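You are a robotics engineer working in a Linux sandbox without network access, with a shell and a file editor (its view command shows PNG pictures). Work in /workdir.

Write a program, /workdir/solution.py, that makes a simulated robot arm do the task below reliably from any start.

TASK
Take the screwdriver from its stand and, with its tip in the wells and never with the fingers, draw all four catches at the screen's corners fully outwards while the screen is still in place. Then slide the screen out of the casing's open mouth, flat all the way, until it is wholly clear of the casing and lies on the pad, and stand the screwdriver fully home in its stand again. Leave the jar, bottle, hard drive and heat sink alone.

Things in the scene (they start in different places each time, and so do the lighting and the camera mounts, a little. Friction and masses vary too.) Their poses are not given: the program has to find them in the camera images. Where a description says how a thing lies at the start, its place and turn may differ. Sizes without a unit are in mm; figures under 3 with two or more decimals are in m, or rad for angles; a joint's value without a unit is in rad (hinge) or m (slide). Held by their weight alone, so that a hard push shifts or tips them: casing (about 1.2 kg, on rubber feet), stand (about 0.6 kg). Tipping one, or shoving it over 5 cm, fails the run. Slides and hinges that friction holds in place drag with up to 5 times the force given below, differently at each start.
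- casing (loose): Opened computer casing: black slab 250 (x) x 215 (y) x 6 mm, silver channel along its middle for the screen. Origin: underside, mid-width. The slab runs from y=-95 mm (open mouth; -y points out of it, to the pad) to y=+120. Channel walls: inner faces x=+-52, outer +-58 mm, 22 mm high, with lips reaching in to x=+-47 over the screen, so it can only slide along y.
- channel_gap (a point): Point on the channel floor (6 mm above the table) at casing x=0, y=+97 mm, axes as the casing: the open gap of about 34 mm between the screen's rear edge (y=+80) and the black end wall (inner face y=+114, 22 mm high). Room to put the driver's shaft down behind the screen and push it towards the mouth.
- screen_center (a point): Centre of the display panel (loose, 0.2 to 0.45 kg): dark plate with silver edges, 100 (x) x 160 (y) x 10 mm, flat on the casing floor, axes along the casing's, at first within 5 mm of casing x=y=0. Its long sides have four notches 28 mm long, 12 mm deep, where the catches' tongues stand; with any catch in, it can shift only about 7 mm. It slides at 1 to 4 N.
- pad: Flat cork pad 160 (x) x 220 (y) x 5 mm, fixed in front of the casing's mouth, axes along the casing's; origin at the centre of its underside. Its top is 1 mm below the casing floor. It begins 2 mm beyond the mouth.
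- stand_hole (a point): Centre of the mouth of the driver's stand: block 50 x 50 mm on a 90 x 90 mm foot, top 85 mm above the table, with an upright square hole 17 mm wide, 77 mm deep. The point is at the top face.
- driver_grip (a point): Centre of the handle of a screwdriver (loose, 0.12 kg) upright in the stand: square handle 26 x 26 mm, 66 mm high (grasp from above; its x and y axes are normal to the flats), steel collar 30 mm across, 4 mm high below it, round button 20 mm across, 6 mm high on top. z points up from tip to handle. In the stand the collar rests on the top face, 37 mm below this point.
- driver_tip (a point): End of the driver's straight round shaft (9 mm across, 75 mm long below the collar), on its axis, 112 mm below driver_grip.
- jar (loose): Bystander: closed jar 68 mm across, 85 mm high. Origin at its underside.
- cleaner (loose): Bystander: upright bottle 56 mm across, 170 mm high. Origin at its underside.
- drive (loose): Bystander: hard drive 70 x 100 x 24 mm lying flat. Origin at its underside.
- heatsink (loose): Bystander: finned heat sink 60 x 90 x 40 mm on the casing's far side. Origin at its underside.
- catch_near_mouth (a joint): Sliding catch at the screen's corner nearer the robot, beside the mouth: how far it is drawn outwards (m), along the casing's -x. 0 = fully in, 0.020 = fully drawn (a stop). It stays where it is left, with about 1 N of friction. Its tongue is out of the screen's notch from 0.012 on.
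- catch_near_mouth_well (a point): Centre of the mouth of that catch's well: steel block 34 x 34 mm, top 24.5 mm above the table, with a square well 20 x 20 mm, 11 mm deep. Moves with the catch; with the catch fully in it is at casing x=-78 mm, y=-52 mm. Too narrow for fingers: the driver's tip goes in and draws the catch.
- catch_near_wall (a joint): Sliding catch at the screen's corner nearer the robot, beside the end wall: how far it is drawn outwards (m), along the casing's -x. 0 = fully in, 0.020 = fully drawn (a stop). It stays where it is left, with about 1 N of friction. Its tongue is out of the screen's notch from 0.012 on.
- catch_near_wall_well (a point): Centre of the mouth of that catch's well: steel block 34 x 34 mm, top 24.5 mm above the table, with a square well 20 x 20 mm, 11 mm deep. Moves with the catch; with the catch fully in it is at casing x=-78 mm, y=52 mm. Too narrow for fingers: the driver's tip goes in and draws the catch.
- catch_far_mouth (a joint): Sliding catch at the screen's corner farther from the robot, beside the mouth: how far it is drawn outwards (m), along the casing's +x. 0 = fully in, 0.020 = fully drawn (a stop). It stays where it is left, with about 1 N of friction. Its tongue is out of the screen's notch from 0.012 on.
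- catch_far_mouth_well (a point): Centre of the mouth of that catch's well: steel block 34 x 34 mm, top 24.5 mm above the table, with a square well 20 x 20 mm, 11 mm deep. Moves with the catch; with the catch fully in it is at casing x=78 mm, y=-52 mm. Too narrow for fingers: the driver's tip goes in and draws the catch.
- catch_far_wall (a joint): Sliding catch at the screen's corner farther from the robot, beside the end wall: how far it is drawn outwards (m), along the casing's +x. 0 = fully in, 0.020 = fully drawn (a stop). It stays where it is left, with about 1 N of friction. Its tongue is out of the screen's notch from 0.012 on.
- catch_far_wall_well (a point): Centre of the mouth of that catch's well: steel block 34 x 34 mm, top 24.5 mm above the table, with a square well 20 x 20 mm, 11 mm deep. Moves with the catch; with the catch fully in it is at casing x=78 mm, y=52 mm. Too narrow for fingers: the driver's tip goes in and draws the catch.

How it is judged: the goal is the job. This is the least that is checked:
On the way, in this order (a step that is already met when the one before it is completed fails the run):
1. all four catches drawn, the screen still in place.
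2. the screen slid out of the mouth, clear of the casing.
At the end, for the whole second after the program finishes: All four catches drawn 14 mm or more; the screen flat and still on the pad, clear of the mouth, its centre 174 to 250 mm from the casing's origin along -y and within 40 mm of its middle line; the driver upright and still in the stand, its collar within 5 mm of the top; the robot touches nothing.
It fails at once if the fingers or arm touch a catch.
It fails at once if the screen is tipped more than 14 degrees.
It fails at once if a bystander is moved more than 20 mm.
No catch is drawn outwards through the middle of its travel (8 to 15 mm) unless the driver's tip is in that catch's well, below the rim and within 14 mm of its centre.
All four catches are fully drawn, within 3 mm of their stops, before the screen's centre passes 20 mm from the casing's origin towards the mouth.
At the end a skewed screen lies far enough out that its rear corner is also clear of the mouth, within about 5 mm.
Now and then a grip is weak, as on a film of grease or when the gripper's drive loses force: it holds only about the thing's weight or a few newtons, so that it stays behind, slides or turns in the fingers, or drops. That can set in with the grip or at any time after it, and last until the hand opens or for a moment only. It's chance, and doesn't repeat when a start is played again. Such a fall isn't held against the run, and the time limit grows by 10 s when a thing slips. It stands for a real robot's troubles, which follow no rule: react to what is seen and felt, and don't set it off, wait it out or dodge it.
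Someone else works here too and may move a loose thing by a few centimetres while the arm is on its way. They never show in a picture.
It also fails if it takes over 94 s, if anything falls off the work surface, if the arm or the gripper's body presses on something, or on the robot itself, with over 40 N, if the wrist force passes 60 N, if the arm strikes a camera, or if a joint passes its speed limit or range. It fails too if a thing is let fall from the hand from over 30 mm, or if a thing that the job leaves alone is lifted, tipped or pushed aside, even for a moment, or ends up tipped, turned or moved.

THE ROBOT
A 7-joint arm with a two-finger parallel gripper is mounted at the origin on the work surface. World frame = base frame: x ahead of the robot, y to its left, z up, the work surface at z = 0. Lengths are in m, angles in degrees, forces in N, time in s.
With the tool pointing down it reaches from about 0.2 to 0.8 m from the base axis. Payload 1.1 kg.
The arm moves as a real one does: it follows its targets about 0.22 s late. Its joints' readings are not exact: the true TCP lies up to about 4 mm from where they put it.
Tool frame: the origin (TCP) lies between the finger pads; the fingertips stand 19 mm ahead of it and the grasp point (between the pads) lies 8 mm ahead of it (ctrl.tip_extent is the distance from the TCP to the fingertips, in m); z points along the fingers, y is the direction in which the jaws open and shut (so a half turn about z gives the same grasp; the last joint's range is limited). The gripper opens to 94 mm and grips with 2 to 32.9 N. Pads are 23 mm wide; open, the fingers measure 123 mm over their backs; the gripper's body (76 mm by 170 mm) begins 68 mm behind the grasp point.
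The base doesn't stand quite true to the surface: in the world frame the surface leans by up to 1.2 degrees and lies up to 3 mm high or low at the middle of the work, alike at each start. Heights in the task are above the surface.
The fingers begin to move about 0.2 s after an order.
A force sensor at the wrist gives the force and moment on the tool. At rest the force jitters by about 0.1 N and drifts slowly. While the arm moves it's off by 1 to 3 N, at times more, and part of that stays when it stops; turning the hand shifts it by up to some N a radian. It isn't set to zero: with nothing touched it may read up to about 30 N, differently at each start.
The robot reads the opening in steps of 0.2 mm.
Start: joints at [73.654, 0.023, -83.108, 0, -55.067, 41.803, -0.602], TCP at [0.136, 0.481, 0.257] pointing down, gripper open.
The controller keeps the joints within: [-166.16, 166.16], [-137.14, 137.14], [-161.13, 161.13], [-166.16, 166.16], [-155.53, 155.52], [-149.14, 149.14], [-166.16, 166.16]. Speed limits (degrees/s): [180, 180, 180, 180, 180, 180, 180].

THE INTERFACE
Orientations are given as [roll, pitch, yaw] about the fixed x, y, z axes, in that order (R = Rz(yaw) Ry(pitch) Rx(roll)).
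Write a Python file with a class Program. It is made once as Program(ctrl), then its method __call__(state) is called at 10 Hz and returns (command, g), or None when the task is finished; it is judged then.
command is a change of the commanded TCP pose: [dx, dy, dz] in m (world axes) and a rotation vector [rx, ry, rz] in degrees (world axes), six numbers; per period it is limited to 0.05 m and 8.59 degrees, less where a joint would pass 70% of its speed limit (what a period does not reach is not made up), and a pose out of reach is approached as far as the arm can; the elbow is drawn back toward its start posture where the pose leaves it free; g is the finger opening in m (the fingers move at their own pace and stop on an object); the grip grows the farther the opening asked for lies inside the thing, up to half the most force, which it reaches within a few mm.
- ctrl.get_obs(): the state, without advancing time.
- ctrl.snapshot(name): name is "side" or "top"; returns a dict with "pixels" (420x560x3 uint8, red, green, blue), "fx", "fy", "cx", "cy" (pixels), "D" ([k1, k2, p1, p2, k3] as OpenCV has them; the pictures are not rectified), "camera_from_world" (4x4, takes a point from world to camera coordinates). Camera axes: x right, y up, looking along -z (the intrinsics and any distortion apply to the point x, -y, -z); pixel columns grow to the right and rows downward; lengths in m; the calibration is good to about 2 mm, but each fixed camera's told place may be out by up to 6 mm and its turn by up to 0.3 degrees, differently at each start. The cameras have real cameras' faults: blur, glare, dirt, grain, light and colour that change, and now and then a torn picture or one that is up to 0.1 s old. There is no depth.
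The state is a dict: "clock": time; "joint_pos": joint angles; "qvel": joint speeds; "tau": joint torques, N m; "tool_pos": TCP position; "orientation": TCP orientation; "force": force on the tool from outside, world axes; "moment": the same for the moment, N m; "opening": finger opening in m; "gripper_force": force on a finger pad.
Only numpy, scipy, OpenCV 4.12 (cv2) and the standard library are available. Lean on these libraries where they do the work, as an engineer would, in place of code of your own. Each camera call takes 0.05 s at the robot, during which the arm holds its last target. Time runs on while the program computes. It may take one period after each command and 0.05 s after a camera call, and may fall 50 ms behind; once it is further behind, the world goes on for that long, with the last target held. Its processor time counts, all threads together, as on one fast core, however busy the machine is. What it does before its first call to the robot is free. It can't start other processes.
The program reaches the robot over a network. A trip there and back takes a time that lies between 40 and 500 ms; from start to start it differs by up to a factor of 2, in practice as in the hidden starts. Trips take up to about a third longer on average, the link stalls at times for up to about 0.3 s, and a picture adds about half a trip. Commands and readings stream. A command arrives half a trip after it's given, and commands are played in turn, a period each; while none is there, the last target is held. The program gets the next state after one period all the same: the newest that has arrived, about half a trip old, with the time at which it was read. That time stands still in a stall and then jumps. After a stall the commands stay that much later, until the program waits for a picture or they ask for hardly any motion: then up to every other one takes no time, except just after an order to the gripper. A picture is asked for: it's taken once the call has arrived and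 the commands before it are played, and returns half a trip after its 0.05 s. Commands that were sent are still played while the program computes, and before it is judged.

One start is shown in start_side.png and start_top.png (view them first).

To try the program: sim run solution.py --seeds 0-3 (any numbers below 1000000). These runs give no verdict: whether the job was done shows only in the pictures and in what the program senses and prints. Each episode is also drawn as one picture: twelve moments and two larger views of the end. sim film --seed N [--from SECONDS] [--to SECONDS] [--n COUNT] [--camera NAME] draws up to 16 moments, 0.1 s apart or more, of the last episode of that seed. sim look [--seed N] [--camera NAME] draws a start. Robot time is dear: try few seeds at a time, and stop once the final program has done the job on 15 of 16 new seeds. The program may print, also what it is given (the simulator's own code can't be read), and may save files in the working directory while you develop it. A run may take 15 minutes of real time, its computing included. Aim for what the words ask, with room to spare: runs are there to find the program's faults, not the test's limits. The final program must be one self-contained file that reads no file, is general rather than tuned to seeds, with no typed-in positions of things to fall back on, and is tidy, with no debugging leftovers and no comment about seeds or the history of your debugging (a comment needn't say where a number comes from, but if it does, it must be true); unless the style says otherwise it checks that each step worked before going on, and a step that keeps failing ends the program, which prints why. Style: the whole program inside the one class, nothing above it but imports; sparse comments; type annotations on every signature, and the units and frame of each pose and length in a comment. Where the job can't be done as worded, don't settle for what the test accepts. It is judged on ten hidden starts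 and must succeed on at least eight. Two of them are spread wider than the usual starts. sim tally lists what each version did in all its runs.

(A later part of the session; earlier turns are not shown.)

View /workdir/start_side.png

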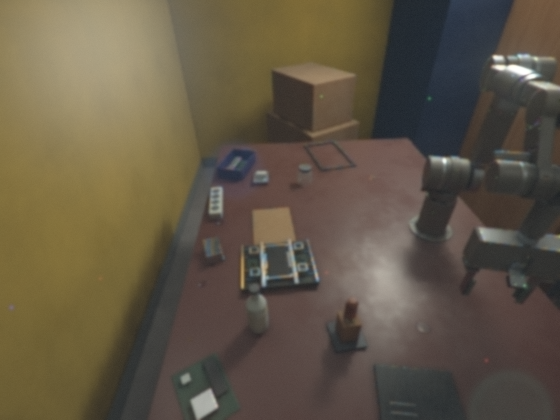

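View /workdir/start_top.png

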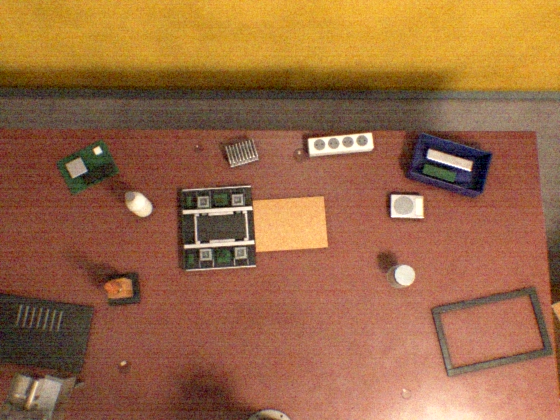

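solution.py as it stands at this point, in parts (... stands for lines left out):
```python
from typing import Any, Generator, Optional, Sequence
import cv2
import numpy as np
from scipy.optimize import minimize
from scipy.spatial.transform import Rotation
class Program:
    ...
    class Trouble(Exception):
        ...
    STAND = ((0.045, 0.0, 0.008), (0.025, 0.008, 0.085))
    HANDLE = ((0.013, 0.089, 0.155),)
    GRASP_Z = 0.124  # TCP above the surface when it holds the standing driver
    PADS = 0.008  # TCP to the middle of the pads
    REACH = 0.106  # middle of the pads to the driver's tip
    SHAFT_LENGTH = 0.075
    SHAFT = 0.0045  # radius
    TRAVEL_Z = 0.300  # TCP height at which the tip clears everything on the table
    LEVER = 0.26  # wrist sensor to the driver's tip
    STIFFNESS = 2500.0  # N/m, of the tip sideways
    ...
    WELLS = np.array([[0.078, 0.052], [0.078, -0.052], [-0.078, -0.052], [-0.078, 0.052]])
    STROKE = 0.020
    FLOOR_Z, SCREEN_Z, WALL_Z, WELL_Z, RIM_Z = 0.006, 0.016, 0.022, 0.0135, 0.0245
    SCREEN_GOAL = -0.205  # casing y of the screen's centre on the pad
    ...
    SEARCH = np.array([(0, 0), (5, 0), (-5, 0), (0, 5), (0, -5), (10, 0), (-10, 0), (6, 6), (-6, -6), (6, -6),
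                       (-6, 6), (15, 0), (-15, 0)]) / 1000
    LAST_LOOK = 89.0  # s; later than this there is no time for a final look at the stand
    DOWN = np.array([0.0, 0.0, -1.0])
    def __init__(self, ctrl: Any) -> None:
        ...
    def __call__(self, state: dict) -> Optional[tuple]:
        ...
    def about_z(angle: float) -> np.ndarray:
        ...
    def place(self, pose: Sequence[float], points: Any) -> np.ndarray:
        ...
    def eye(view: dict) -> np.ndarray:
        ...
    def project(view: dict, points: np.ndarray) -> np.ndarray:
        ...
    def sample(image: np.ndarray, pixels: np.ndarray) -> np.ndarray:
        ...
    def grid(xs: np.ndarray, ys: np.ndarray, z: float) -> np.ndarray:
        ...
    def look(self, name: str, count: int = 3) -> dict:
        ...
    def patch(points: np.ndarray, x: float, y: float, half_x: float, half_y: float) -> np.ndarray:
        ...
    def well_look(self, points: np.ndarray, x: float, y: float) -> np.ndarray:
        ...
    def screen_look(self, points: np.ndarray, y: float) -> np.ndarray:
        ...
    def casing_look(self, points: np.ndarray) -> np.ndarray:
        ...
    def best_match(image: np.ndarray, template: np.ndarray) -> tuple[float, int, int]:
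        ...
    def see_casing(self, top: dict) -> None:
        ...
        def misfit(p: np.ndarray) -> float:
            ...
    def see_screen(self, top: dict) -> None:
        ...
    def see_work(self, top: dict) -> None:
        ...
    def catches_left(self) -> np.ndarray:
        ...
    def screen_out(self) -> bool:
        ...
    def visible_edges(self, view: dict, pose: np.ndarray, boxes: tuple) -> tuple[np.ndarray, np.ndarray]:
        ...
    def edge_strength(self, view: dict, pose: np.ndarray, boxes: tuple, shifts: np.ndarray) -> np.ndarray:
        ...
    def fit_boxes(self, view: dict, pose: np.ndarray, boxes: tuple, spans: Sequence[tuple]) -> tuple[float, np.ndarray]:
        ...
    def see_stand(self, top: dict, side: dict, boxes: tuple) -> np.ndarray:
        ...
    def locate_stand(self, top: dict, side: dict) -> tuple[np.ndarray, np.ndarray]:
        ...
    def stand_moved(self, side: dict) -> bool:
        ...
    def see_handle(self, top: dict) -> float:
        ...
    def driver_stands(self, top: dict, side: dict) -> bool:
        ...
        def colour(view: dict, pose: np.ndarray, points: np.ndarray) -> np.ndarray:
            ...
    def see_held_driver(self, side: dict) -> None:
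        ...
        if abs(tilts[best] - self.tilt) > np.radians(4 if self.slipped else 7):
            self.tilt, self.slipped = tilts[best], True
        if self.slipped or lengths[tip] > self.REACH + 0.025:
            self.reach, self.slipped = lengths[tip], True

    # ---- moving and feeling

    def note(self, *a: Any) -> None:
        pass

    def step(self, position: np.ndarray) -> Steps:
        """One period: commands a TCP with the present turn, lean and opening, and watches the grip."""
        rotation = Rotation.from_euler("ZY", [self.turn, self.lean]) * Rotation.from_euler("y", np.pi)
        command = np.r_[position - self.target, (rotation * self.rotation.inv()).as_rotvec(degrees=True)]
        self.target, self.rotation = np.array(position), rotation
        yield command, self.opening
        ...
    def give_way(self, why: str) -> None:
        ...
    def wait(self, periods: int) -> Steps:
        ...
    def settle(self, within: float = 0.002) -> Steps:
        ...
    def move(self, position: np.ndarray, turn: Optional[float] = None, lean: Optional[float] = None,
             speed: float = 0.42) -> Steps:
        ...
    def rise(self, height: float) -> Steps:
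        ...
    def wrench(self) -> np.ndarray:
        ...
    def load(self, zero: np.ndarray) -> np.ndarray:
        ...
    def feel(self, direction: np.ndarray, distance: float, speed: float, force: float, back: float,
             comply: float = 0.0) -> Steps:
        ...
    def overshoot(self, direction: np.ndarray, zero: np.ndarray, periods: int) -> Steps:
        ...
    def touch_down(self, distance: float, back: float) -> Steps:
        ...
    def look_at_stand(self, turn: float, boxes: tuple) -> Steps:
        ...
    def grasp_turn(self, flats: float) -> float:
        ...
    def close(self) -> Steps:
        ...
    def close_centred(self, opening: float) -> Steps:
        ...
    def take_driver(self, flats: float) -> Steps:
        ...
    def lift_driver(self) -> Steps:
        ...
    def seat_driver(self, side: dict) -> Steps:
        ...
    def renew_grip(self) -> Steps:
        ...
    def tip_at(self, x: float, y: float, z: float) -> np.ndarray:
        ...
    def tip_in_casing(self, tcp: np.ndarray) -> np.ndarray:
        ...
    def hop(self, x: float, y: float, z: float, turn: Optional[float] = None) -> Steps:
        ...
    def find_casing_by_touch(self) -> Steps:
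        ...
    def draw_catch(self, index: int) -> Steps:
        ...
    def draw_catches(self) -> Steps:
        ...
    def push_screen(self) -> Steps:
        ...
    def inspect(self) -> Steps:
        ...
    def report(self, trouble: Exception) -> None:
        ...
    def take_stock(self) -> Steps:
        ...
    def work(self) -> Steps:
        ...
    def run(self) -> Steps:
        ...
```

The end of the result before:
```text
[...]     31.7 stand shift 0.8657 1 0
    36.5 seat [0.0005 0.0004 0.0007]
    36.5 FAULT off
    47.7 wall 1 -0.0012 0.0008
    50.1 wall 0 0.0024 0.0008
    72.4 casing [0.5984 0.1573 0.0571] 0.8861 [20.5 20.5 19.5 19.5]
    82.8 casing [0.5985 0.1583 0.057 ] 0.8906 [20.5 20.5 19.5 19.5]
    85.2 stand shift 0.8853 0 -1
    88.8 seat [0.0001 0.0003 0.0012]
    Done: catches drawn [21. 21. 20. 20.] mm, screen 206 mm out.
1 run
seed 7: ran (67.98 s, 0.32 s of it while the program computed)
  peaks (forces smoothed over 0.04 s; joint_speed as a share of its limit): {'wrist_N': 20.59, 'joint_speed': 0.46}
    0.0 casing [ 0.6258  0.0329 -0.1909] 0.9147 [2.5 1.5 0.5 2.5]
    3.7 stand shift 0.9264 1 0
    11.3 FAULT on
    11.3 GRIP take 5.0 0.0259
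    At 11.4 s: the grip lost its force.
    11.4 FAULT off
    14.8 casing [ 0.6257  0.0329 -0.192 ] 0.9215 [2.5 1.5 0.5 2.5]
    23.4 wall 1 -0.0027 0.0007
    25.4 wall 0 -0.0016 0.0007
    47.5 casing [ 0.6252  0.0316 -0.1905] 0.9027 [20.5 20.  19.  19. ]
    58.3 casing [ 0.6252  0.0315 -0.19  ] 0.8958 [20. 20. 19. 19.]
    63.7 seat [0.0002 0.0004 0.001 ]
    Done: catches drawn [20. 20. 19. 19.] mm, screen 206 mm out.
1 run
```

```bash
cd /workdir; cp solution.py src.py; cat > strip.py <<'E'
import re
s=open('src.py').read()
s=s.replace('''    def note(self, *a: Any) -> None:
        pass

''','')
s=re.sub(r'^ *self\.note\(.*\n','',s,flags=re.M)
open('solution.py','w').write(s)
E
python3 strip.py; wc -l solution.py; awk 'length>120{print FNR": "length}' solution.py; sed -n 1,330p solution.py
```

```bash
cd /workdir; sed -n '330,$p' solution.py
```

```text
850 solution.py
163: 123
226: 127
237: 128
298: 122
321: 126
489: 121
846: 122
from typing import Any, Generator, Optional, Sequence

import cv2
import numpy as np
from scipy.optimize import minimize
from scipy.spatial.transform import Rotation


class Program:
    """Draws a casing's four catches with a screwdriver and slides the screen out.

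    Lengths are in m, angles in rad, forces in N, moments in N m. Positions are in the
    world frame unless said otherwise. A flat pose is (x, y, yaw). The hand points
    down unless it has a `lean`, which is about the jaws' axis; its `turn` is about
    world z and is 0 with the jaws along world y.
    The cameras place things to about a centimetre; touch supplies the rest.
    """

    Steps = Generator[tuple, None, Any]

    class Trouble(Exception):
        """A step did not work; the job is taken up again from what is then seen."""

    # Stand frame: (half width, bottom, top) of foot, block and the standing driver's handle.
    STAND = ((0.045, 0.0, 0.008), (0.025, 0.008, 0.085))
    HANDLE = ((0.013, 0.089, 0.155),)
    GRASP_Z = 0.124  # TCP above the surface when it holds the standing driver
    PADS = 0.008  # TCP to the middle of the pads
    REACH = 0.106  # middle of the pads to the driver's tip
    SHAFT_LENGTH = 0.075
    SHAFT = 0.0045  # radius
    TRAVEL_Z = 0.300  # TCP height at which the tip clears everything on the table
    LEVER = 0.26  # wrist sensor to the driver's tip
    STIFFNESS = 2500.0  # N/m, of the tip sideways
    # Casing frame: wells with the catches in, in working order; heights above the surface.
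    WELLS = np.array([[0.078, 0.052], [0.078, -0.052], [-0.078, -0.052], [-0.078, 0.052]])
    STROKE = 0.020
    FLOOR_Z, SCREEN_Z, WALL_Z, WELL_Z, RIM_Z = 0.006, 0.016, 0.022, 0.0135, 0.0245
    SCREEN_GOAL = -0.205  # casing y of the screen's centre on the pad
    # Hand frame: where to try for the stand's hole. The driver can only turn along x.
    SEARCH = np.array([(0, 0), (5, 0), (-5, 0), (0, 5), (0, -5), (10, 0), (-10, 0), (6, 6), (-6, -6), (6, -6),
                       (-6, 6), (15, 0), (-15, 0)]) / 1000
    LAST_LOOK = 89.0  # s; later than this there is no time for a final look at the stand
    DOWN = np.array([0.0, 0.0, -1.0])

    def __init__(self, ctrl: Any) -> None:
        self.ctrl = ctrl
        self.state = ctrl.get_obs()
        self.fresh = True  # whether the state is newer than the one before
        self.target = np.array(self.state["tool_pos"])  # commanded TCP
        self.rotation = Rotation.from_euler("xyz", self.state["orientation"], degrees=True)
        self.turn = float(np.radians(self.state["orientation"][2] % 360 - 180))
        self.lean = 0.0
        self.free_force = self.state["force"][2]  # upward reading with nothing touched
        self.opening = 0.080
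        self.holding = False
        self.width = 0.026  # opening when the grip was taken
        self.watching = False  # whether a grip that gives way interrupts the work
        self.slipped = False  # the grip has given way since it was taken
        self.doubts = 0  # troubles since the grip was taken
        self.tilt, self.reach = 0.0, self.REACH  # the driver in the hand; tilt is about the jaws' axis
        self.casing: Optional[np.ndarray] = None  # flat pose, as the top camera has it
        self.drawn = np.zeros(4)  # travel of each catch
        self.screen_y = 0.0  # casing frame
        self.stand: Optional[np.ndarray] = None  # flat pose, as the top camera has it
        self.stand_alarm = False  # the side camera has just seen the stand move
        self.false_alarm = False  # it once did so wrongly, and is no longer asked
        self.home = np.zeros(3)  # TCP with the held driver home in the stand
        self.home_turn = 0.0
        self.first_offset = np.zeros(3)  # the offset as found at the stand
        self.offset = np.zeros(3)  # from a point as seen to the TCP that puts the tip there
        self.calibrated = False  # whether the offset has been felt out at the casing
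        self.side_error = 0.0  # along world x, of what the side camera sees
        self.slope = np.zeros(2)  # rise of the casing along its x and y
        self.steps = self.run()

    def __call__(self, state: dict) -> Optional[tuple]:
        self.fresh = state["clock"] > self.state["clock"]
        self.state = state
        return next(self.steps, None)

    # ---- geometry and pictures

    @staticmethod
    def about_z(angle: float) -> np.ndarray:
        c, s = np.cos(angle), np.sin(angle)
        return np.array([[c, -s, 0.0], [s, c, 0.0], [0.0, 0.0, 1.0]])

    def place(self, pose: Sequence[float], points: Any) -> np.ndarray:
        """World positions of points given in the frame of a flat pose."""
        return np.asarray(points) @ self.about_z(pose[2]).T + [pose[0], pose[1], 0.0]

    @staticmethod
    def eye(view: dict) -> np.ndarray:
        return np.linalg.inv(view["camera_from_world"])[:3, 3]

    @staticmethod
    def project(view: dict, points: np.ndarray) -> np.ndarray:
        """Pixels of world points; cv2.projectPoints is too slow for whole grids."""
        pose = view["camera_from_world"]
        q = points @ pose[:3, :3].T + pose[:3, 3]
        x, y = -q[..., 0] / q[..., 2], q[..., 1] / q[..., 2]
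        r2 = x * x + y * y
        gain = 1 + r2 * (view["D"][0] + r2 * view["D"][1])
        return np.stack([view["fx"] * x * gain + view["cx"], view["fy"] * y * gain + view["cy"]], -1)

    @staticmethod
    def sample(image: np.ndarray, pixels: np.ndarray) -> np.ndarray:
        return cv2.remap(image, pixels.astype(np.float32), None, cv2.INTER_LINEAR,
                         borderMode=cv2.BORDER_REPLICATE)

    @staticmethod
    def grid(xs: np.ndarray, ys: np.ndarray, z: float) -> np.ndarray:
        x, y = np.meshgrid(xs, ys, indexing="ij")
        return np.dstack([x, y, np.full_like(x, z)])

    def look(self, name: str, count: int = 3) -> dict:
        """A snapshot with a grey image and a (brightness, redness, yellowness) image added."""
        shots = [self.ctrl.snapshot(name) for _ in range(count)]
        rgb = np.sort([shot["pixels"] for shot in shots], axis=0)[count // 2].astype(np.float32)
        log = cv2.log(cv2.GaussianBlur(rgb, (0, 0), 0.7) + 12)
        mix = np.array([[0.2, 0.2, 0.2], [1.5, -1.5, 0.0], [0.0, 1.5, -1.5]])
        return dict(shots[0], grey=(rgb[..., 1] + rgb[..., 2]) / 2, colour=cv2.transform(log, mix))

    # ---- seeing the casing

    @staticmethod
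    def patch(points: np.ndarray, x: float, y: float, half_x: float, half_y: float) -> np.ndarray:
        """1 inside a rectangle and 0 outside, with edges as soft as the top camera's."""
        return (np.clip((half_x - abs(points[..., 0] - x)) / 0.005 + 0.5, 0, 1)
                * np.clip((half_y - abs(points[..., 1] - y)) / 0.005 + 0.5, 0, 1)).astype(np.float32)

    def well_look(self, points: np.ndarray, x: float, y: float) -> np.ndarray:
        return 0.8 * self.patch(points, x, y, 0.017, 0.017) - 0.4 * self.patch(points, x, y, 0.01, 0.01)

    def screen_look(self, points: np.ndarray, y: float) -> np.ndarray:
        look = self.patch(points, 0, y, 0.047, 0.080) - self.patch(points, 0, y, 0.038, 0.074)
        for x, notch in np.sign(self.WELLS) * [0.044, 0.052]:
            look *= 1 - self.patch(points, x, y + notch, 0.008, 0.014)
        return look

    def casing_look(self, points: np.ndarray) -> np.ndarray:
        """Brightness from above at points in the casing frame, as things are believed to stand."""
        look = self.screen_look(points, self.screen_y)
        for side in (-1, 1):
            look += self.patch(points, side * 0.0525, 0.0105, 0.0055, 0.1055)
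            look += 0.8 * self.patch(points, side * 0.1225, 0.0095, 0.0025, 0.1045)
        for (x, y), drawn in zip(self.WELLS, self.drawn):
            look += self.well_look(points, x + np.sign(x) * drawn, y)
        return look

    @staticmethod
    def best_match(image: np.ndarray, template: np.ndarray) -> tuple[float, int, int]:
        """Correlation, row and column of the template's centre where it fits best."""
        _, score, _, (col, row) = cv2.minMaxLoc(cv2.matchTemplate(image, template, cv2.TM_CCOEFF_NORMED))
        return score, row + template.shape[0] // 2, col + template.shape[1] // 2

    def see_casing(self, top: dict) -> None:
        """Updates the casing's pose and the travel of its catches."""
        area = self.grid(np.arange(0.2, 0.92, 0.004), np.arange(-0.4, 0.52, 0.004), self.WALL_Z)
        flat = self.sample(top["grey"], self.project(top, area))
        square = self.grid(*[np.linspace(-0.12, 0.12, 61)] * 2, 0.0)
        yaws = np.radians(np.arange(-48, 49, 4)) if self.casing is None else self.casing[2] + np.radians([-8, -4, 0, 4, 8])
        _, row, col, yaw = max((*self.best_match(flat, self.casing_look(square @ self.about_z(a))), a) for a in yaws)
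        pose = np.array([*area[row, col, :2], yaw])

        points = self.grid(np.arange(-0.124, 0.125, 0.002), np.arange(-0.092, 0.119, 0.003), self.WALL_Z)
        model = self.casing_look(points)

        def misfit(p: np.ndarray) -> float:
            seen = self.sample(top["grey"], self.project(top, self.place(p, points)))
            return -float(cv2.matchTemplate(seen, model, cv2.TM_CCOEFF_NORMED)[0, 0])

        simplex = pose + np.vstack([np.zeros(3), np.diag([0.002, 0.002, 0.02])])
        fit = minimize(misfit, pose, method="Nelder-Mead", options={"initial_simplex": simplex, "xatol": 3e-4})
        if -fit.fun < 0.5:
            raise self.Trouble("the casing is not to be seen")
        self.casing = fit.x
        across = np.linspace(-0.016, 0.016, 17)
        ring = self.well_look(self.grid(np.linspace(-0.019, 0.019, 77), across, 0.0), 0, 0)
        for i, (x, y) in enumerate(self.WELLS):
            strip = self.grid(x + np.sign(x) * np.arange(-0.021, 0.0425, 0.0005), y + across, self.RIM_Z)
            seen = self.sample(top["grey"], self.project(top, self.place(self.casing, strip)))
            self.drawn[i] = abs(strip[self.best_match(seen, ring)[1], 0, 0]) - abs(x)

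    def see_screen(self, top: dict) -> None:
        """Updates how far the screen lies along the casing's y."""
        lane = self.grid(np.arange(-0.08, 0.081, 0.002), np.arange(-0.35, 0.111, 0.002), self.SCREEN_Z)
        seen = self.sample(top["grey"], self.project(top, self.place(self.casing, lane)))
        model = self.screen_look(self.grid(np.linspace(-0.046, 0.046, 47), np.linspace(-0.08, 0.08, 81), 0.0), 0)
        score, row, col = self.best_match(seen, model)
        if score < 0.4:
            raise self.Trouble("the screen is not to be seen")
        self.screen_y = lane[row, col, 1]

    def see_work(self, top: dict) -> None:
        self.see_casing(top)
        self.see_screen(top)

    def catches_left(self) -> np.ndarray:
        return np.flatnonzero(self.drawn < self.STROKE - 0.002)

    def screen_out(self) -> bool:
        return self.screen_y < self.SCREEN_GOAL + 0.018

    # ---- seeing the stand

    def visible_edges(self, view: dict, pose: np.ndarray, boxes: tuple) -> tuple[np.ndarray, np.ndarray]:
        """Points and directions, in the frame of the pose, along the boxes' unhidden edges."""
        eye = (self.eye(view) - [pose[0], pose[1], 0]) @ self.about_z(pose[2])
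        points, directions = [], []
        for half, low, high in boxes:
            for quarter in range(4):
                corners = np.array([[half, -half, high], [half, half, high], [half, half, low], [half, -half, low]])
                corners = corners @ self.about_z(quarter * np.pi / 2).T
                pixels = self.project(view, self.place(pose, corners))
                facing = corners.mean(0)[:2] @ eye[:2] > half * half
                for i in (0, 1, 2) if high - low > 0.02 else (2,) if facing else (0,):
                    count = max(2, int(np.linalg.norm(pixels[i + 1] - pixels[i]) / 1.5))
                    edge = corners[i + 1] - corners[i]
                    points.append(corners[i] + np.outer((np.arange(count) + 0.5) / count, edge))
                    directions.append(np.tile(edge / np.linalg.norm(edge), (count, 1)))
        points, directions = np.vstack(points), np.vstack(directions)
        shown = np.ones(len(points), bool)
        for half, low, high in boxes:
            slabs = (np.array([[[-half, -half, low]], [[half, half, high]]]) + [[[3e-4]], [[-3e-4]]] - points) / (eye - points)
            shown &= np.maximum(slabs.min(0).max(1), 0) >= slabs.max(0).min(1)
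        return points[shown], directions[shown]

    def edge_strength(self, view: dict, pose: np.ndarray, boxes: tuple, shifts: np.ndarray) -> np.ndarray:
        """Mean colour step across the boxes' edges, for each shift (x, y, yaw) of the pose."""
        points, directions = self.visible_edges(view, pose, boxes)
        poses = pose + shifts
        spins = Rotation.from_euler("z", poses[:, 2]).as_matrix().transpose(0, 2, 1)
        origins = (poses * [1, 1, 0])[:, None]
        pixels = self.project(view, points @ spins + origins)
        along = self.project(view, self.place(pose, points + 0.001 * directions)) - self.project(view, self.place(pose, points))
        normal = 0.8 * along[:, ::-1] * [1, -1] / np.linalg.norm(along, axis=1, keepdims=True)
        step = self.sample(view["colour"], pixels + normal) - self.sample(view["colour"], pixels - normal)
        return np.sqrt(np.linalg.norm(step, axis=-1)).mean(1)

    def fit_boxes(self, view: dict, pose: np.ndarray, boxes: tuple, spans: Sequence[tuple]) -> tuple[float, np.ndarray]:
        """Searches in ever smaller spans (length, angle); gives the edges' contrast and the pose."""
        ticks = np.linspace(-1, 1, 7)
        for length, angle in spans:
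            shifts = np.stack(np.meshgrid(ticks * length, ticks * length, np.unique(ticks * angle)), -1).reshape(-1, 3)
            pose = pose + shifts[self.edge_strength(view, pose, boxes, shifts).argmax()]
        around = [self.about_z(0.3 + k * np.pi / 4)[0] * 0.011 for k in range(8)]
        strength = self.edge_strength(view, pose, boxes, np.vstack([np.zeros(3), around]))
        return strength[0] / strength[1:].mean(), pose

    def see_stand(self, top: dict, side: dict, boxes: tuple) -> np.ndarray:
        """The stand's flat pose as the top camera has it on z = 0."""
        area = self.grid(np.arange(0.15, 0.78, 0.005), np.arange(-0.68, 0.68, 0.005), 0.0)
        blobs = []
        for view, height in ((top, 0.07), (side, 0.05)):
            yellow = self.sample(view["colour"], self.project(view, area + [0, 0, height]))[..., 2]
            yellow = np.maximum(yellow - np.median(yellow), 0)
            blobs.append(cv2.GaussianBlur(yellow, (0, 0), 3) - cv2.GaussianBlur(yellow, (0, 0), 9))
        likely = blobs[0] + blobs[1] + 2 * np.minimum(*blobs)
        local = (area - [*self.casing[:2], 0]) @ self.about_z(self.casing[2])
        likely[self.patch(local, 0, -0.1, 0.11, 0.24) > 0] = -1  # casing and pad
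        likely[np.linalg.norm(area, axis=-1) > 0.78] = -1
        if self.stand is not None:
            likely[np.linalg.norm(area[..., :2] - self.stand[:2], axis=-1) > 0.1] = -1
        fits = []
        while len(fits) < 8 and all(contrast < 1.32 for contrast, _ in fits):
            col, row = cv2.minMaxLoc(likely)[3]
            cv2.circle(likely, (col, row), 6, -1.0, -1)
            _, pose = max((self.fit_boxes(top, area[row, col] + [0, 0, yaw], boxes, [(0.018, 0.2)])
                           for yaw in (-0.52, 0.0, 0.52)), key=lambda fit: fit[0])
            fits.append(self.fit_boxes(top, pose, boxes, [(0.005, 0.1), (0.0015, 0.03)]))
        contrast, pose = max(fits, key=lambda fit: fit[0])
        if contrast < 1.2:
            raise self.Trouble("the stand is not to be seen")
        return pose

    def locate_stand(self, top: dict, side: dict) -> tuple[np.ndarray, np.ndarray]:
        """The centre of the stand's underside as the top camera and the side camera have it, at their joint height."""
        boxes = self.STAND + self.HANDLE
        contrast, seen = self.fit_boxes(side, self.stand, boxes, [(0.024, 0), (0.008, 0), (0.003, 0)])
        middle = np.array([0, 0, 0.06])
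        eyes = np.array([self.eye(top), self.eye(side)])
        rays = np.array([self.stand, seen]) * [1, 1, 0] + middle - eyes
        depths = np.linalg.lstsq((rays * [[1], [-1]]).T, eyes[1] - eyes[0], rcond=None)[0]
        ends = eyes + depths[:, None] * rays - middle
        if contrast < 1.03 or np.linalg.norm(ends[0] - ends[1]) > 0.02 or abs(ends[0, 2]) > 0.03:
            return self.stand * [1, 1, 0], self.stand * [1, 1, 0]
        # The measured height is about as uncertain as the surface's lean, so it is only partly trusted.
        ends -= 0.4 * ends[0, 2] * rays[0] / rays[0, 2]
        return ends[0], ends[1]

    def stand_moved(self, side: dict) -> bool:
        """Whether the stand has shifted since an earlier picture from the side."""
        corners = self.project(side, self.place(self.stand, [[-0.045, 0, 0], [0.045, 0, 0], [0, 0, 0.025]]))
        half = int(np.linalg.norm(corners[1] - corners[0]) * 0.6)
        before = cv2.getRectSubPix(side["colour"][..., 2], (2 * half + 1, 2 * half + 1), tuple(corners[2]))
        now = cv2.getRectSubPix(self.look("side", 1)["colour"][..., 2], (2 * half + 31, 2 * half + 31), tuple(corners[2]))
        score, row, col = self.best_match(now, before)
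        self.stand_alarm = not self.false_alarm and np.hypot(row - half - 15, col - half - 15) > 1.5
        return self.stand_alarm

    def see_handle(self, top: dict) -> float:
        """Rough yaw of the handle's flats."""
        yaws = np.radians(np.arange(0, 90, 6))
        shifts = self.grid(*[np.linspace(-0.004, 0.004, 7)] * 2, 0.0).reshape(-1, 3)
        strength = [self.edge_strength(top, np.array([*self.stand[:2], a]), self.HANDLE, shifts).max() for a in yaws]
        return float(np.angle(np.exp(4j * yaws) @ strength) / 4)

    def driver_stands(self, top: dict, side: dict) -> bool:
        """Weighs the handle's orange, from above and from the side, against the dark of an open hole."""

        def colour(view: dict, pose: np.ndarray, points: np.ndarray) -> np.ndarray:
            return self.sample(view["colour"], self.project(view, self.place(pose, points))).mean((0, 1))

        spot = self.grid(*[np.linspace(-0.004, 0.004, 3)] * 2, 0.0)
        face = colour(top, self.stand, np.delete(5 * spot.reshape(1, 9, 3), 4, 1) + [0, 0, 0.085])
        hole = colour(top, self.stand, spot + [0, 0, 0.085]) - face
        button = colour(top, self.stand, 1.7 * spot + [0, 0, 0.158]) - face
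        foot = self.fit_boxes(side, self.stand, self.STAND, [(0.018, 0), (0.006, 0)])[1] * [1, 1, 0]
        left, middle, right = (colour(side, foot, np.linspace([[x, 0, 0.12]], [[x, 0, 0.15]], 6)) for x in (-0.028, 0, 0.028))
        evidence = hole @ [1, 0, 0.6] + button @ [2, 2, 0] + (2 * middle - left - right)[2]
        return evidence > 0

    def see_held_driver(self, side: dict) -> None:
        """Updates the driver's tilt and reach from its shaft, a thin line that differs from both its sides."""
        tilts, lengths = np.radians(np.arange(-40, 40.1, 0.5)), np.arange(0.048, 0.16, 0.002)
        pads = self.state["tool_pos"] + self.PADS * self.DOWN + [self.side_error, 0, 0]
        axes = np.outer(np.sin(tilts), self.about_z(self.turn)[:, 0]) + np.outer(np.cos(tilts), self.DOWN)
        pixels = self.project(side, pads + axes[:, None] * lengths[:, None])
```

```text
        pixels = self.project(side, pads + axes[:, None] * lengths[:, None])
        along = pixels[:, -1:] - pixels[:, :1]
        normal = 3 * along[..., ::-1] * [1, -1] / np.linalg.norm(along, axis=-1, keepdims=True)
        left, middle, right = (self.sample(side["colour"], pixels + k * normal) for k in (-1, 0, 1))
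        line = np.linalg.norm(2 * middle - left - right, axis=-1) - np.linalg.norm(left - right, axis=-1)
        line = np.clip(cv2.GaussianBlur(line, (0, 0), 1.5), 0, 0.25)
        score = np.cumsum(line - np.percentile(line, 75) - 0.02, axis=1) * (lengths > 0.075)
        best, tip = np.unravel_index(score.argmax(), score.shape)
        if score.max() < 0.8:
            return
        if abs(tilts[best] - self.tilt) > np.radians(4 if self.slipped else 7):
            self.tilt, self.slipped = tilts[best], True
        if self.slipped or lengths[tip] > self.REACH + 0.025:
            self.reach, self.slipped = lengths[tip], True

    # ---- moving and feeling

    def step(self, position: np.ndarray) -> Steps:
        """One period: commands a TCP with the present turn, lean and opening, and watches the grip."""
        rotation = Rotation.from_euler("ZY", [self.turn, self.lean]) * Rotation.from_euler("y", np.pi)
        command = np.r_[position - self.target, (rotation * self.rotation.inv()).as_rotvec(degrees=True)]
        self.target, self.rotation = np.array(position), rotation
        yield command, self.opening
        if self.holding and self.state["opening"] < 0.017:
            self.holding = False
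            raise self.Trouble("the driver left the fingers")
        if self.holding and self.state["gripper_force"] < 8:
            self.give_way("the grip lost its force")
        if self.holding and not 0.023 < self.state["opening"] < self.width + 0.005:
            self.give_way("the driver has shifted in the fingers")

    def give_way(self, why: str) -> None:
        self.slipped = True
        if self.watching:
            self.watching = False
            raise self.Trouble(why)

    def wait(self, periods: int) -> Steps:
        for _ in range(periods):
            yield from self.step(self.target)

    def settle(self, within: float = 0.002) -> Steps:
        """Waits for the arm to arrive, and makes up any part of the way that the controller dropped."""
        goal = self.target
        for _ in range(12):
            before = self.state["tool_pos"]
            yield from self.wait(1)
            now = self.state["tool_pos"]
            still = self.fresh and np.linalg.norm(now - before) < within / 3 and abs(self.state["qvel"][-1]) < 1.5
            if still and np.linalg.norm(now - goal) < within:
                return
        if still and np.linalg.norm(now - goal) > 0.004 and self.state["force"][2] < self.free_force + 3:
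            self.target, self.rotation = now, Rotation.from_euler("xyz", self.state["orientation"], degrees=True)
            yield from self.move(goal, speed=0.04)
            yield from self.wait(6)

    def move(self, position: np.ndarray, turn: Optional[float] = None, lean: Optional[float] = None,
             speed: float = 0.42) -> Steps:
        """A line, bowed away from the base if need be, at a trapezoid speed that the joints can follow."""
        start, angles = self.target, np.array([self.turn, self.lean])
        shift = position - start
        swing = np.array([self.turn if turn is None else turn, self.lean if lean is None else lean]) - angles
        marks = np.linspace(0, 1, 21)
        line = (start + np.outer(marks, shift)) * [1, 1, 0]
        radii = np.linalg.norm(line, axis=1)
        nearest = 1 + radii[1:-1].argmin()
        bow = line[nearest] / radii[nearest] * max(min(0.32, radii[0], radii[-1]) - radii[nearest], 0)
        line += np.outer(np.sin(np.pi * marks), bow)
        base = 20 * np.diff(np.arctan2(line[:, 1], line[:, 0]))
        speed = min(speed, np.interp(radii.max(), [0.7, 0.8], [0.42, 0.2]))
        length, angle = np.linalg.norm(shift), abs(swing[0]) + 1.5 * abs(swing[1])
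        cruise = max(length / speed, angle / 1.45, abs(base).max() / 1.6, abs(base - swing[0]).max() / 1.9, 0.01)
        ramp = max(length / 1.2, angle / 6.0, 1e-4) / cruise
        if ramp > cruise:
            ramp = cruise = np.sqrt(ramp * cruise)
        periods = int(np.ceil(10 * (cruise + ramp)))
        times = (np.arange(periods) + 0.5) / periods * (cruise + ramp)
        shares = np.cumsum(np.minimum(np.minimum(times, times[::-1]), ramp))
        for share in shares / shares[-1]:
            self.turn, self.lean = angles + share * swing
            yield from self.step(start + share * shift + np.sin(np.pi * share) * bow)

    def rise(self, height: float) -> Steps:
        """Straight up; far out, where the arm cannot reach high, the last part leads inwards."""
        if self.target[2] >= height:
            return
        inwards = min(0.72 / np.linalg.norm(self.target[:2]), 1)
        if inwards < 1 and self.target[2] < 0.22:
            yield from self.move(np.array([*self.target[:2], min(height, 0.22)]))
        yield from self.move(np.array([*self.target[:2] * (inwards if height > 0.22 else 1), height]))

    def wrench(self) -> np.ndarray:
        return np.r_[self.state["force"], self.state["moment"]]

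    def load(self, zero: np.ndarray) -> np.ndarray:
        """Force on the tip; sideways it is read from the moment, which is far quieter."""
        change = self.wrench() - zero
        return np.array([-change[4] / self.LEVER, change[3] / self.LEVER, change[2]])

    def feel(self, direction: np.ndarray, distance: float, speed: float, force: float, back: float,
             comply: float = 0.0) -> Steps:
        """Advances until resisted, then backs off; gives the TCP at the touch, or None.

        `comply` (m per N and period) lets sideways forces steer a descent.
        """
        start, zero, gone, idle = self.target, self.wrench(), 0.0, 0
        while idle < 8:
            ahead = (self.target - self.state["tool_pos"]) @ direction
            if gone >= distance and ahead < 0.002:
                break
            if gone < distance and self.fresh and ahead < 0.004 + 0.35 * speed:
                gone, idle = min(distance, gone + speed / 10), 0
            elif self.fresh:
                idle += 1
            yield from self.step(start + gone * direction)
            load = self.load(zero)
            if -load @ direction > force:
                touch = self.state["tool_pos"].copy()
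                if not direction[2]:
                    touch -= direction * min(-load @ direction / self.STIFFNESS, speed / 10)
                yield from self.step(start + ((touch - start) @ direction - back) * direction)
                return touch
            start = start + comply * self.fresh * np.clip(load, -2, 2) * (abs(load) > 0.4) * [1, 1, 0]
        return None

    def overshoot(self, direction: np.ndarray, zero: np.ndarray, periods: int) -> Steps:
        """Follows the arm's run past a touch; gives (advance along the direction, load) per period."""
        samples = [(self.state["tool_pos"] @ direction, self.load(zero))]
        for _ in range(periods):
            yield from self.wait(1)
            samples.append((self.state["tool_pos"] @ direction, self.load(zero)))
        return samples

    def touch_down(self, distance: float, back: float) -> Steps:
        """Lowers the tip on to something; gives the TCP there, or None. Notices a driver that slides."""
        zero, bottom = self.wrench(), self.target[2] - distance
        for _ in range(3):
            touch = yield from self.feel(self.DOWN, self.target[2] - bottom, 0.025, 1.6, back)
            if touch is None:
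                return None
            samples = yield from self.overshoot(self.DOWN, zero, 2)
            pressed = max([-touch[2]] + [depth for depth, load in samples if load[2] > 1.2])
            depth, load = max(samples, key=lambda sample: sample[0])
            if depth < pressed + 0.002:
                break
            # The tip only grazed an edge: step away from it and go on down.
            yield from self.step(self.target + 0.0025 * load * [1, 1, 0] / max(np.linalg.norm(load[:2]), 0.3))
            yield from self.settle()
        firm = max(load[2] for _, load in samples) > 7
        if pressed + touch[2] > (0.003 if firm else 0.0013):
            touch[2] = -pressed
            self.give_way("the driver slides in the fingers")
        return touch

    # ---- the driver and its stand

    def look_at_stand(self, turn: float, boxes: tuple) -> Steps:
        """Finds the stand from beside it, where the arm hides it from neither camera; gives both pictures."""
        yield from self.rise(self.TRAVEL_Z if self.holding else 0.25)
        yield from self.move(np.array([max(self.stand[0] - 0.15, 0.18), self.stand[1] * 0.9, self.target[2]]), turn, 0.0)
        yield from self.wait(1)
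        top, side = self.look("top"), self.look("side", 1)
        stand = self.see_stand(top, side, boxes)
        self.false_alarm |= self.stand_alarm and np.linalg.norm((stand - self.stand)[:2]) < 0.004
        self.stand_alarm = False
        self.home, self.stand = self.home + (stand - self.stand) * [1, 1, 0], stand
        return top, side

    def grasp_turn(self, flats: float) -> float:
        """The turn square to the handle that leaves the last joint room for a quarter turn back."""
        wanted = np.arctan2(self.stand[1], self.stand[0]) + np.pi / 4
        return flats + np.round((wanted - flats) / (np.pi / 2)) * np.pi / 2

    def close(self) -> Steps:
        """Shuts the fingers hard; gives the width gripped."""
        self.opening = 0.01
        yield from self.wait(2)
        for _ in range(12):
            before = self.state["opening"]
            yield from self.wait(1)
            if self.fresh and abs(self.state["opening"] - before) < 0.0005 and before < 0.039:
                break
        if not 0.022 < self.state["opening"] < 0.039:
            raise self.Trouble("the fingers did not close on the handle")
        return self.state["opening"]

    def close_centred(self, opening: float) -> Steps:
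        """Closes on the standing handle, giving way to whichever finger meets it first.

        Gives the width gripped and the shift from the hand to where the handle stood.
        """
        jaw = self.about_z(self.turn)[:, 1]
        self.opening = opening
        yield from self.settle(0.0015)
        zero = self.wrench()
        yield from self.wait(1)
        zero = (zero + self.wrench()) / 2
        touches = []  # (opening, side) while one finger keeps pushing
        centres = []  # the handle's centre at each meeting; the fingers nudge it, so it is met again
        for _ in range(40):
            if self.state["gripper_force"] > 4 or self.state["opening"] < 0.0275:
                break
            self.opening = max(self.opening - 0.003 * self.fresh, 0.01)
            yield from self.wait(1)
            push = self.load(zero) @ jaw
            if not self.fresh or self.state["gripper_force"] > 4:
                continue
            if abs(push) < 0.1 or touches and touches[0][1] * push < 0:
                touches = []
                continue
            touches.append((self.state["opening"], np.sign(push)))
            if self.state["opening"] > 0.031 and (len(touches) > 1 or abs(push) > 0.5) and len(centres) < 2:
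                met, side = touches[0]
                self.opening = 0.033 if met < 0.04 else 0.036
                centres.append(self.target + jaw * side * (met - 0.026) / 2)
                yield from self.step(centres[-1])
                yield from self.wait(2)
                yield from self.settle(0.003)
                touches = []
        width = yield from self.close()
        if touches:
            centres.append(self.target + jaw * touches[0][1] * np.clip((touches[0][0] - width) / 2, 0, 0.003))
        elif abs(self.load(zero) @ jaw) > 0.25:  # slid unfelt until the shaft met the hole's wall
            centres.append(self.target + jaw * np.sign(self.load(zero) @ jaw) * 0.0025)
        rest = (centres[0] + centres[-1]) / 2 - self.target if centres else np.zeros(3)
        return width, rest

    def take_driver(self, flats: float) -> Steps:
        """Centres the hand on the handle along one pair of flats, then grips it by the other."""
        self.opening = 0.080
        yield from self.wait(3 if self.state["opening"] < 0.07 else 0)
        top, side = yield from self.look_at_stand(self.grasp_turn(flats) - np.pi / 2, self.STAND + self.HANDLE)
        if self.first_offset.any() and not self.driver_stands(top, side):
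            raise self.Trouble("the driver was dropped and is not in its stand")
        from_top, from_side = self.locate_stand(top, side)
        foot = (from_top + from_side) / 2
        turn = self.grasp_turn(self.see_handle(top))
        yield from self.move(foot + [0, 0, 0.2], turn - np.pi / 2)
        yield from self.wait(2)
        if self.stand_moved(side):
            raise self.Trouble("the stand was moved")
        if (yield from self.feel(self.DOWN, 0.2 - self.GRASP_Z, 0.06, 3.5, 0.02)) is not None:
            raise self.Trouble("the hand met something above the stand")
        width, rest = yield from self.close_centred(0.062)
        self.opening = 0.058
        yield from self.wait(2)
        askew = np.arcsin(np.clip(width / 0.026 / np.sqrt(2), np.sqrt(0.5), 1)) - np.pi / 4
        askew *= width > 0.0275
        yield from self.move(self.target, turn - askew)
        width, more = yield from self.close_centred(0.056)
        if width > 0.028 and askew:
            self.opening = 0.048
            yield from self.wait(2)
            yield from self.move(self.target, turn + askew)
            width, more = yield from self.close_centred(0.044)
        self.home, self.home_turn = self.target + rest + more, self.turn
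        self.first_offset = np.array([*(self.home - from_top)[:2], self.REACH + self.PADS])
        self.side_error = 0.7 * (from_side - self.home)[0]  # only partly carries over to other places
        self.calibrated = False
        yield from self.lift_driver()

    def lift_driver(self) -> Steps:
        """Draws the gripped driver out of the stand; a grip that fails at once is taken anew on the spot."""
        seated = self.target
        for _ in range(3):
            self.holding, self.watching, self.slipped, self.doubts = True, True, False, 0
            self.tilt, self.reach, self.width = 0.0, self.REACH, self.state["opening"]
            try:
                yield from self.move(seated + [0, 0, 0.025], speed=0.08)
                break
            except self.Trouble as trouble:
                self.report(trouble)
            self.holding, self.opening = False, 0.05
            yield from self.wait(3)
            yield from self.move(seated)
            yield from self.settle()
            yield from self.close()
        else:
            raise self.Trouble("the fingers do not hold the driver")
        yield from self.rise(self.TRAVEL_Z)

    def seat_driver(self, side: dict) -> Steps:
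        """Stands the held driver in the stand just seen, the hand leaning to keep it upright, and lets go."""
        axes = self.about_z(self.home_turn)
        from_pads = self.PADS * axes @ [np.sin(self.tilt), 0, np.cos(self.tilt) - 1]
        home = self.home + from_pads
        rim = home[2] + self.SHAFT_LENGTH  # TCP height with the tip level with the stand's top
        high = rim + max(self.reach - self.REACH, 0) + (0.016 if self.slipped else 0.009)
        low = rim - (0.028 if self.slipped else 0.012)
        yield from self.move(np.array([*home[:2], high + 0.025]), lean=self.tilt)
        for spot in self.SEARCH if self.doubts else self.SEARCH[:5]:
            yield from self.move(np.array([*(home[:2] + axes[:2, :2] @ spot), high]))
            yield from self.settle(0.003)
            if self.stand_moved(side):
                raise self.Trouble("the stand was moved")
            touch = yield from self.touch_down(high - low, 0.008)
            if touch is None:
                break
            high, low = touch[2] + 0.006, touch[2] - 0.012
        else:
            raise self.Trouble("the stand's hole was not found")
        quick = min(0.052, self.target[2] - home[2] - max(self.reach - self.REACH, 0) - 0.008)
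        touch = yield from self.feel(self.DOWN, max(quick, 0), 0.06, 3.0, 0.0, 0.0005)
        if touch is None:
            touch = yield from self.feel(self.DOWN, self.target[2] - home[2] + 0.028, 0.02, 1.6, 0.0, 0.0005)
        if touch is None:
            raise self.Trouble("the driver does not go home in its stand")
        self.holding, self.opening = False, 0.056
        self.home[:2] = (self.target - from_pads)[:2]
        yield from self.wait(4)

    def renew_grip(self) -> Steps:
        self.watching = False
        _, side = yield from self.look_at_stand(self.home_turn, self.STAND)
        yield from self.seat_driver(side)
        yield from self.move(self.home, lean=0.0)
        yield from self.settle(0.003)
        yield from self.close()
        yield from self.lift_driver()

    # ---- working on the casing

    def tip_at(self, x: float, y: float, z: float) -> np.ndarray:
        """The TCP that puts the tip at a point of the casing frame."""
        return self.place(self.casing, [x, y, z + self.slope @ [x, y]]) + self.offset

    def tip_in_casing(self, tcp: np.ndarray) -> np.ndarray:
        point = (tcp - self.offset - [*self.casing[:2], 0]) @ self.about_z(self.casing[2])
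        return point - [0, 0, self.slope @ point[:2]]

    def hop(self, x: float, y: float, z: float, turn: Optional[float] = None) -> Steps:
        """Takes the tip over the casing's walls to a point of the casing frame."""
        over = self.RIM_Z + 0.014
        here = self.tip_in_casing(self.target)
        if here[2] < over:
            yield from self.move(self.tip_at(here[0], here[1], over))
        elif here[2] > 0.15:
            yield from self.move(self.tip_at(x / 2, y, 0.15), turn)
            yield from self.move(self.tip_at(x, y, 0.06))
        yield from self.move(self.tip_at(x, y, max(over, z)), turn)
        free = self.state["force"][2]
        yield from self.move(self.tip_at(x, y, z))
        yield from self.settle()
        if self.state["force"][2] > free + 4:
            raise self.Trouble("the tip came down too early")

    def find_casing_by_touch(self) -> Steps:
        """Sets the offset from the tip's touches on the screen, the end wall and a lip."""
        axes = self.about_z(self.casing[2])
        self.offset = self.first_offset + [0, 0, max(self.reach - self.REACH, 0)]
        yield from self.hop(0.01, self.screen_y + 0.05, self.SCREEN_Z + 0.019, self.casing[2] + np.pi / 2)
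        touch = yield from self.touch_down(0.05, 0.014)
        if touch is None:
            raise self.Trouble("the tip did not meet the screen")
        self.offset[2] += self.tip_in_casing(touch)[2] - self.SCREEN_Z
        for _ in range(3):
            yield from self.move(self.tip_at(0.028, 0.099, self.WALL_Z + 0.007))
            yield from self.settle(0.003)
            touch = yield from self.touch_down(0.0195, 0.012)
            if touch is None:
                break
            on_wall = self.tip_in_casing(touch)[2] > (self.SCREEN_Z + self.WALL_Z) / 2
            self.offset += axes @ ([-0.008, -0.01, 0] if on_wall else [0, 0.01, 0])
        else:
            raise self.Trouble("the gap behind the screen was not found")
        for axis, face in ((1, 0.114), (0, 0.047)):
            direction, zero = axes[:, axis], self.wrench()
            touch = yield from self.feel(direction, 0.027, 0.011, 0.4, 0.009)
            if touch is None:
                raise self.Trouble("the tip did not meet the channel's wall")
            samples = yield from self.overshoot(direction, zero, 4)
            if axis == 1:  # running past the touch turns the driver a little between the pads
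                reached = [at + load @ direction / self.STIFFNESS for at, load in samples if load @ direction < -0.2]
                turned = max([*reached, touch @ direction]) - touch @ direction
                self.tilt -= turned / self.REACH
                touch += turned * direction
            error = self.tip_in_casing(touch)[axis] - (face - self.SHAFT)
            self.offset += direction * error
        self.calibrated = True

    def draw_catch(self, index: int) -> Steps:
        """Gives the casing-frame point at which the tip met the well's floor."""
        x, y = self.WELLS[index]
        outwards = np.sign(x) * self.about_z(self.casing[2])[:, 0]
        x += np.sign(x) * self.drawn[index]
        for dy in (0, -0.006, 0.006):
            yield from self.hop(x, y + dy, self.RIM_Z + 0.007, self.casing[2] + np.pi / 2)
            zero = self.wrench()
            touch = yield from self.touch_down(0.025, 0.005)
            if touch is None:
                raise self.Trouble("the tip met nothing at a well")
            floor = self.tip_in_casing(touch)
            if floor[2] < (self.WELL_Z + self.RIM_Z) / 2:
                break
        else:
            raise self.Trouble("the tip does not go into a well")
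        self.offset += self.about_z(self.casing[2]) @ [0, dy, 0]
        start = np.array([*self.target[:2], touch[2]])
        stop = self.STROKE - self.drawn[index] + 0.010 - self.SHAFT  # the tip's travel to the catch's stop
        gone, height, pause, drags = 0.0, 0.0025, 0, []
        for _ in range(50):
            force = -self.load(zero) @ outwards
            travel = (self.state["tool_pos"] - start) @ outwards - force / self.STIFFNESS
            if travel > stop + 0.002 or force > 10:
                break
            if travel > stop - 0.003 and force > np.median(drags[-3:] or [3.0]) + 1.3:
                break
            if height > 0 and force > 2.8 and 0.004 < travel < stop - 0.005:
                height, pause = -0.0035, 4  # bearing down keeps a stiff catch from dragging the casing along
            if 0.007 < travel < stop - 0.003 and not pause:
                drags.append(force)
            gone += 0 if pause or not self.fresh else 0.0025 if gone < stop - 0.002 else 0.001
            pause = max(pause - 1, 0)
            yield from self.step(start + gone * outwards + [0, 0, height])
        self.casing[:2] += outwards[:2] * max(travel - stop, 0)
        yield from self.step(start + (travel - 0.0055) * outwards + [0, 0, 0.003])
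        yield from self.wait(2)
        self.drawn[index] = self.STROKE
        return floor

    def draw_catches(self) -> Steps:
        floors = []
        for index in self.catches_left():
            floors.append((yield from self.draw_catch(index)))
        if len(floors) == 4:
            x, y, z = np.transpose(floors)
            plane = np.linalg.lstsq(np.c_[x, y, np.ones(4)], z - self.WELL_Z, rcond=None)[0]
            self.slope = np.clip(self.slope + plane[:2], -0.025, 0.025)
            self.offset[2] += plane[2]

    def push_screen(self) -> Steps:
        y = behind = self.screen_y + 0.097
        yield from self.hop(0, y, self.RIM_Z + 0.005, self.casing[2])
        zero = self.wrench()
        touch = yield from self.touch_down(0.04, 0.005)
        if touch is None or self.tip_in_casing(touch)[2] > self.SCREEN_Z - 0.003:
            raise self.Trouble("the tip does not go down behind the screen")
        height = self.tip_in_casing(touch)[2] + 0.0035
        inwards = self.about_z(self.casing[2])[:, 1]
        end = self.SCREEN_GOAL + 0.080 + self.SHAFT
        while y > end:
            y = max(end, y - self.fresh * (0.003 if y > behind - 0.03 else 0.007))
            yield from self.step(self.tip_at(0, y, height))
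            if self.load(zero) @ inwards > 7.5:
                raise self.Trouble("the screen is stuck")
        yield from self.settle(0.004)
        yield from self.move(self.tip_at(0, end + 0.006, height))
        self.screen_y = self.SCREEN_GOAL

    def inspect(self) -> Steps:
        """Takes the hand out of the top camera's way and looks at the casing and the screen."""
        near = abs(self.tip_in_casing(self.target)[:2]).max() < 0.14
        yield from self.rise(0.19 if near else self.TRAVEL_Z)
        aside = np.array([max(self.casing[0] - 0.26, 0.26), self.casing[1] + 0.04, max(self.target[2], 0.23)])
        yield from self.move(aside, 0.0, 0.0)
        yield from self.wait(1)
        self.see_work(self.look("top"))

    # ---- the job

    def report(self, trouble: Exception) -> None:
        print(f"At {self.state['clock']:.1f} s: {trouble}.")

    def take_stock(self) -> Steps:
        """After a trouble with the driver in hand: eases off, then looks at the work and at the grip."""
        self.watching, self.doubts = False, self.doubts + 1
        lag = self.target - self.state["tool_pos"]
        if np.linalg.norm(lag) < 0.035:
            yield from self.move(self.target - lag * [1, 1, 0] + [0, 0, 0.015], speed=0.1)
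        yield from self.inspect()
        side = self.look("side")
        self.state = self.ctrl.get_obs()
        self.see_held_driver(side)
        self.calibrated &= self.slipped and self.doubts == 1

    def work(self) -> Steps:
        """Does what remains of the job."""
        if self.stand is None:
            top, side = self.look("top"), self.look("side", 1)
            self.see_casing(top)
            self.stand = self.see_stand(top, side, self.STAND + self.HANDLE)
            self.home_turn = self.see_handle(top)
        if self.holding:
            yield from self.take_stock()
        if not self.screen_out():
            if not self.holding:
                yield from self.take_driver(self.home_turn)
                self.see_work(self.look("top"))
            elif self.slipped or self.doubts > 1:
                yield from self.renew_grip()
            self.watching = True
            if not self.calibrated:
                yield from self.find_casing_by_touch()
            if self.catches_left().size:
                yield from self.draw_catches()
                yield from self.inspect()
                if self.catches_left().size:
                    raise self.Trouble("a catch is not fully drawn")
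            yield from self.push_screen()
        if self.holding:
            self.watching = False
            top, side = yield from self.look_at_stand(self.home_turn, self.STAND)
            self.see_work(top)
            if not self.screen_out():
                raise self.Trouble("the screen is not out on the pad")
            yield from self.seat_driver(side)
        yield from self.rise(0.21)
        if self.state["clock"] < self.LAST_LOOK:
            top, side = yield from self.look_at_stand(self.turn, self.STAND + self.HANDLE)
            if not self.driver_stands(top, side):
                raise self.Trouble("the driver is not in its stand")

    def run(self) -> Steps:
        for _ in range(8):
            try:
                yield from self.work()
                print(f"Done: catches drawn {np.round(1000 * self.drawn)} mm, screen {-1000 * self.screen_y:.0f} mm out.")
                return
            except self.Trouble as trouble:
                self.report(trouble)
        print("Giving up: a step keeps failing.")
```

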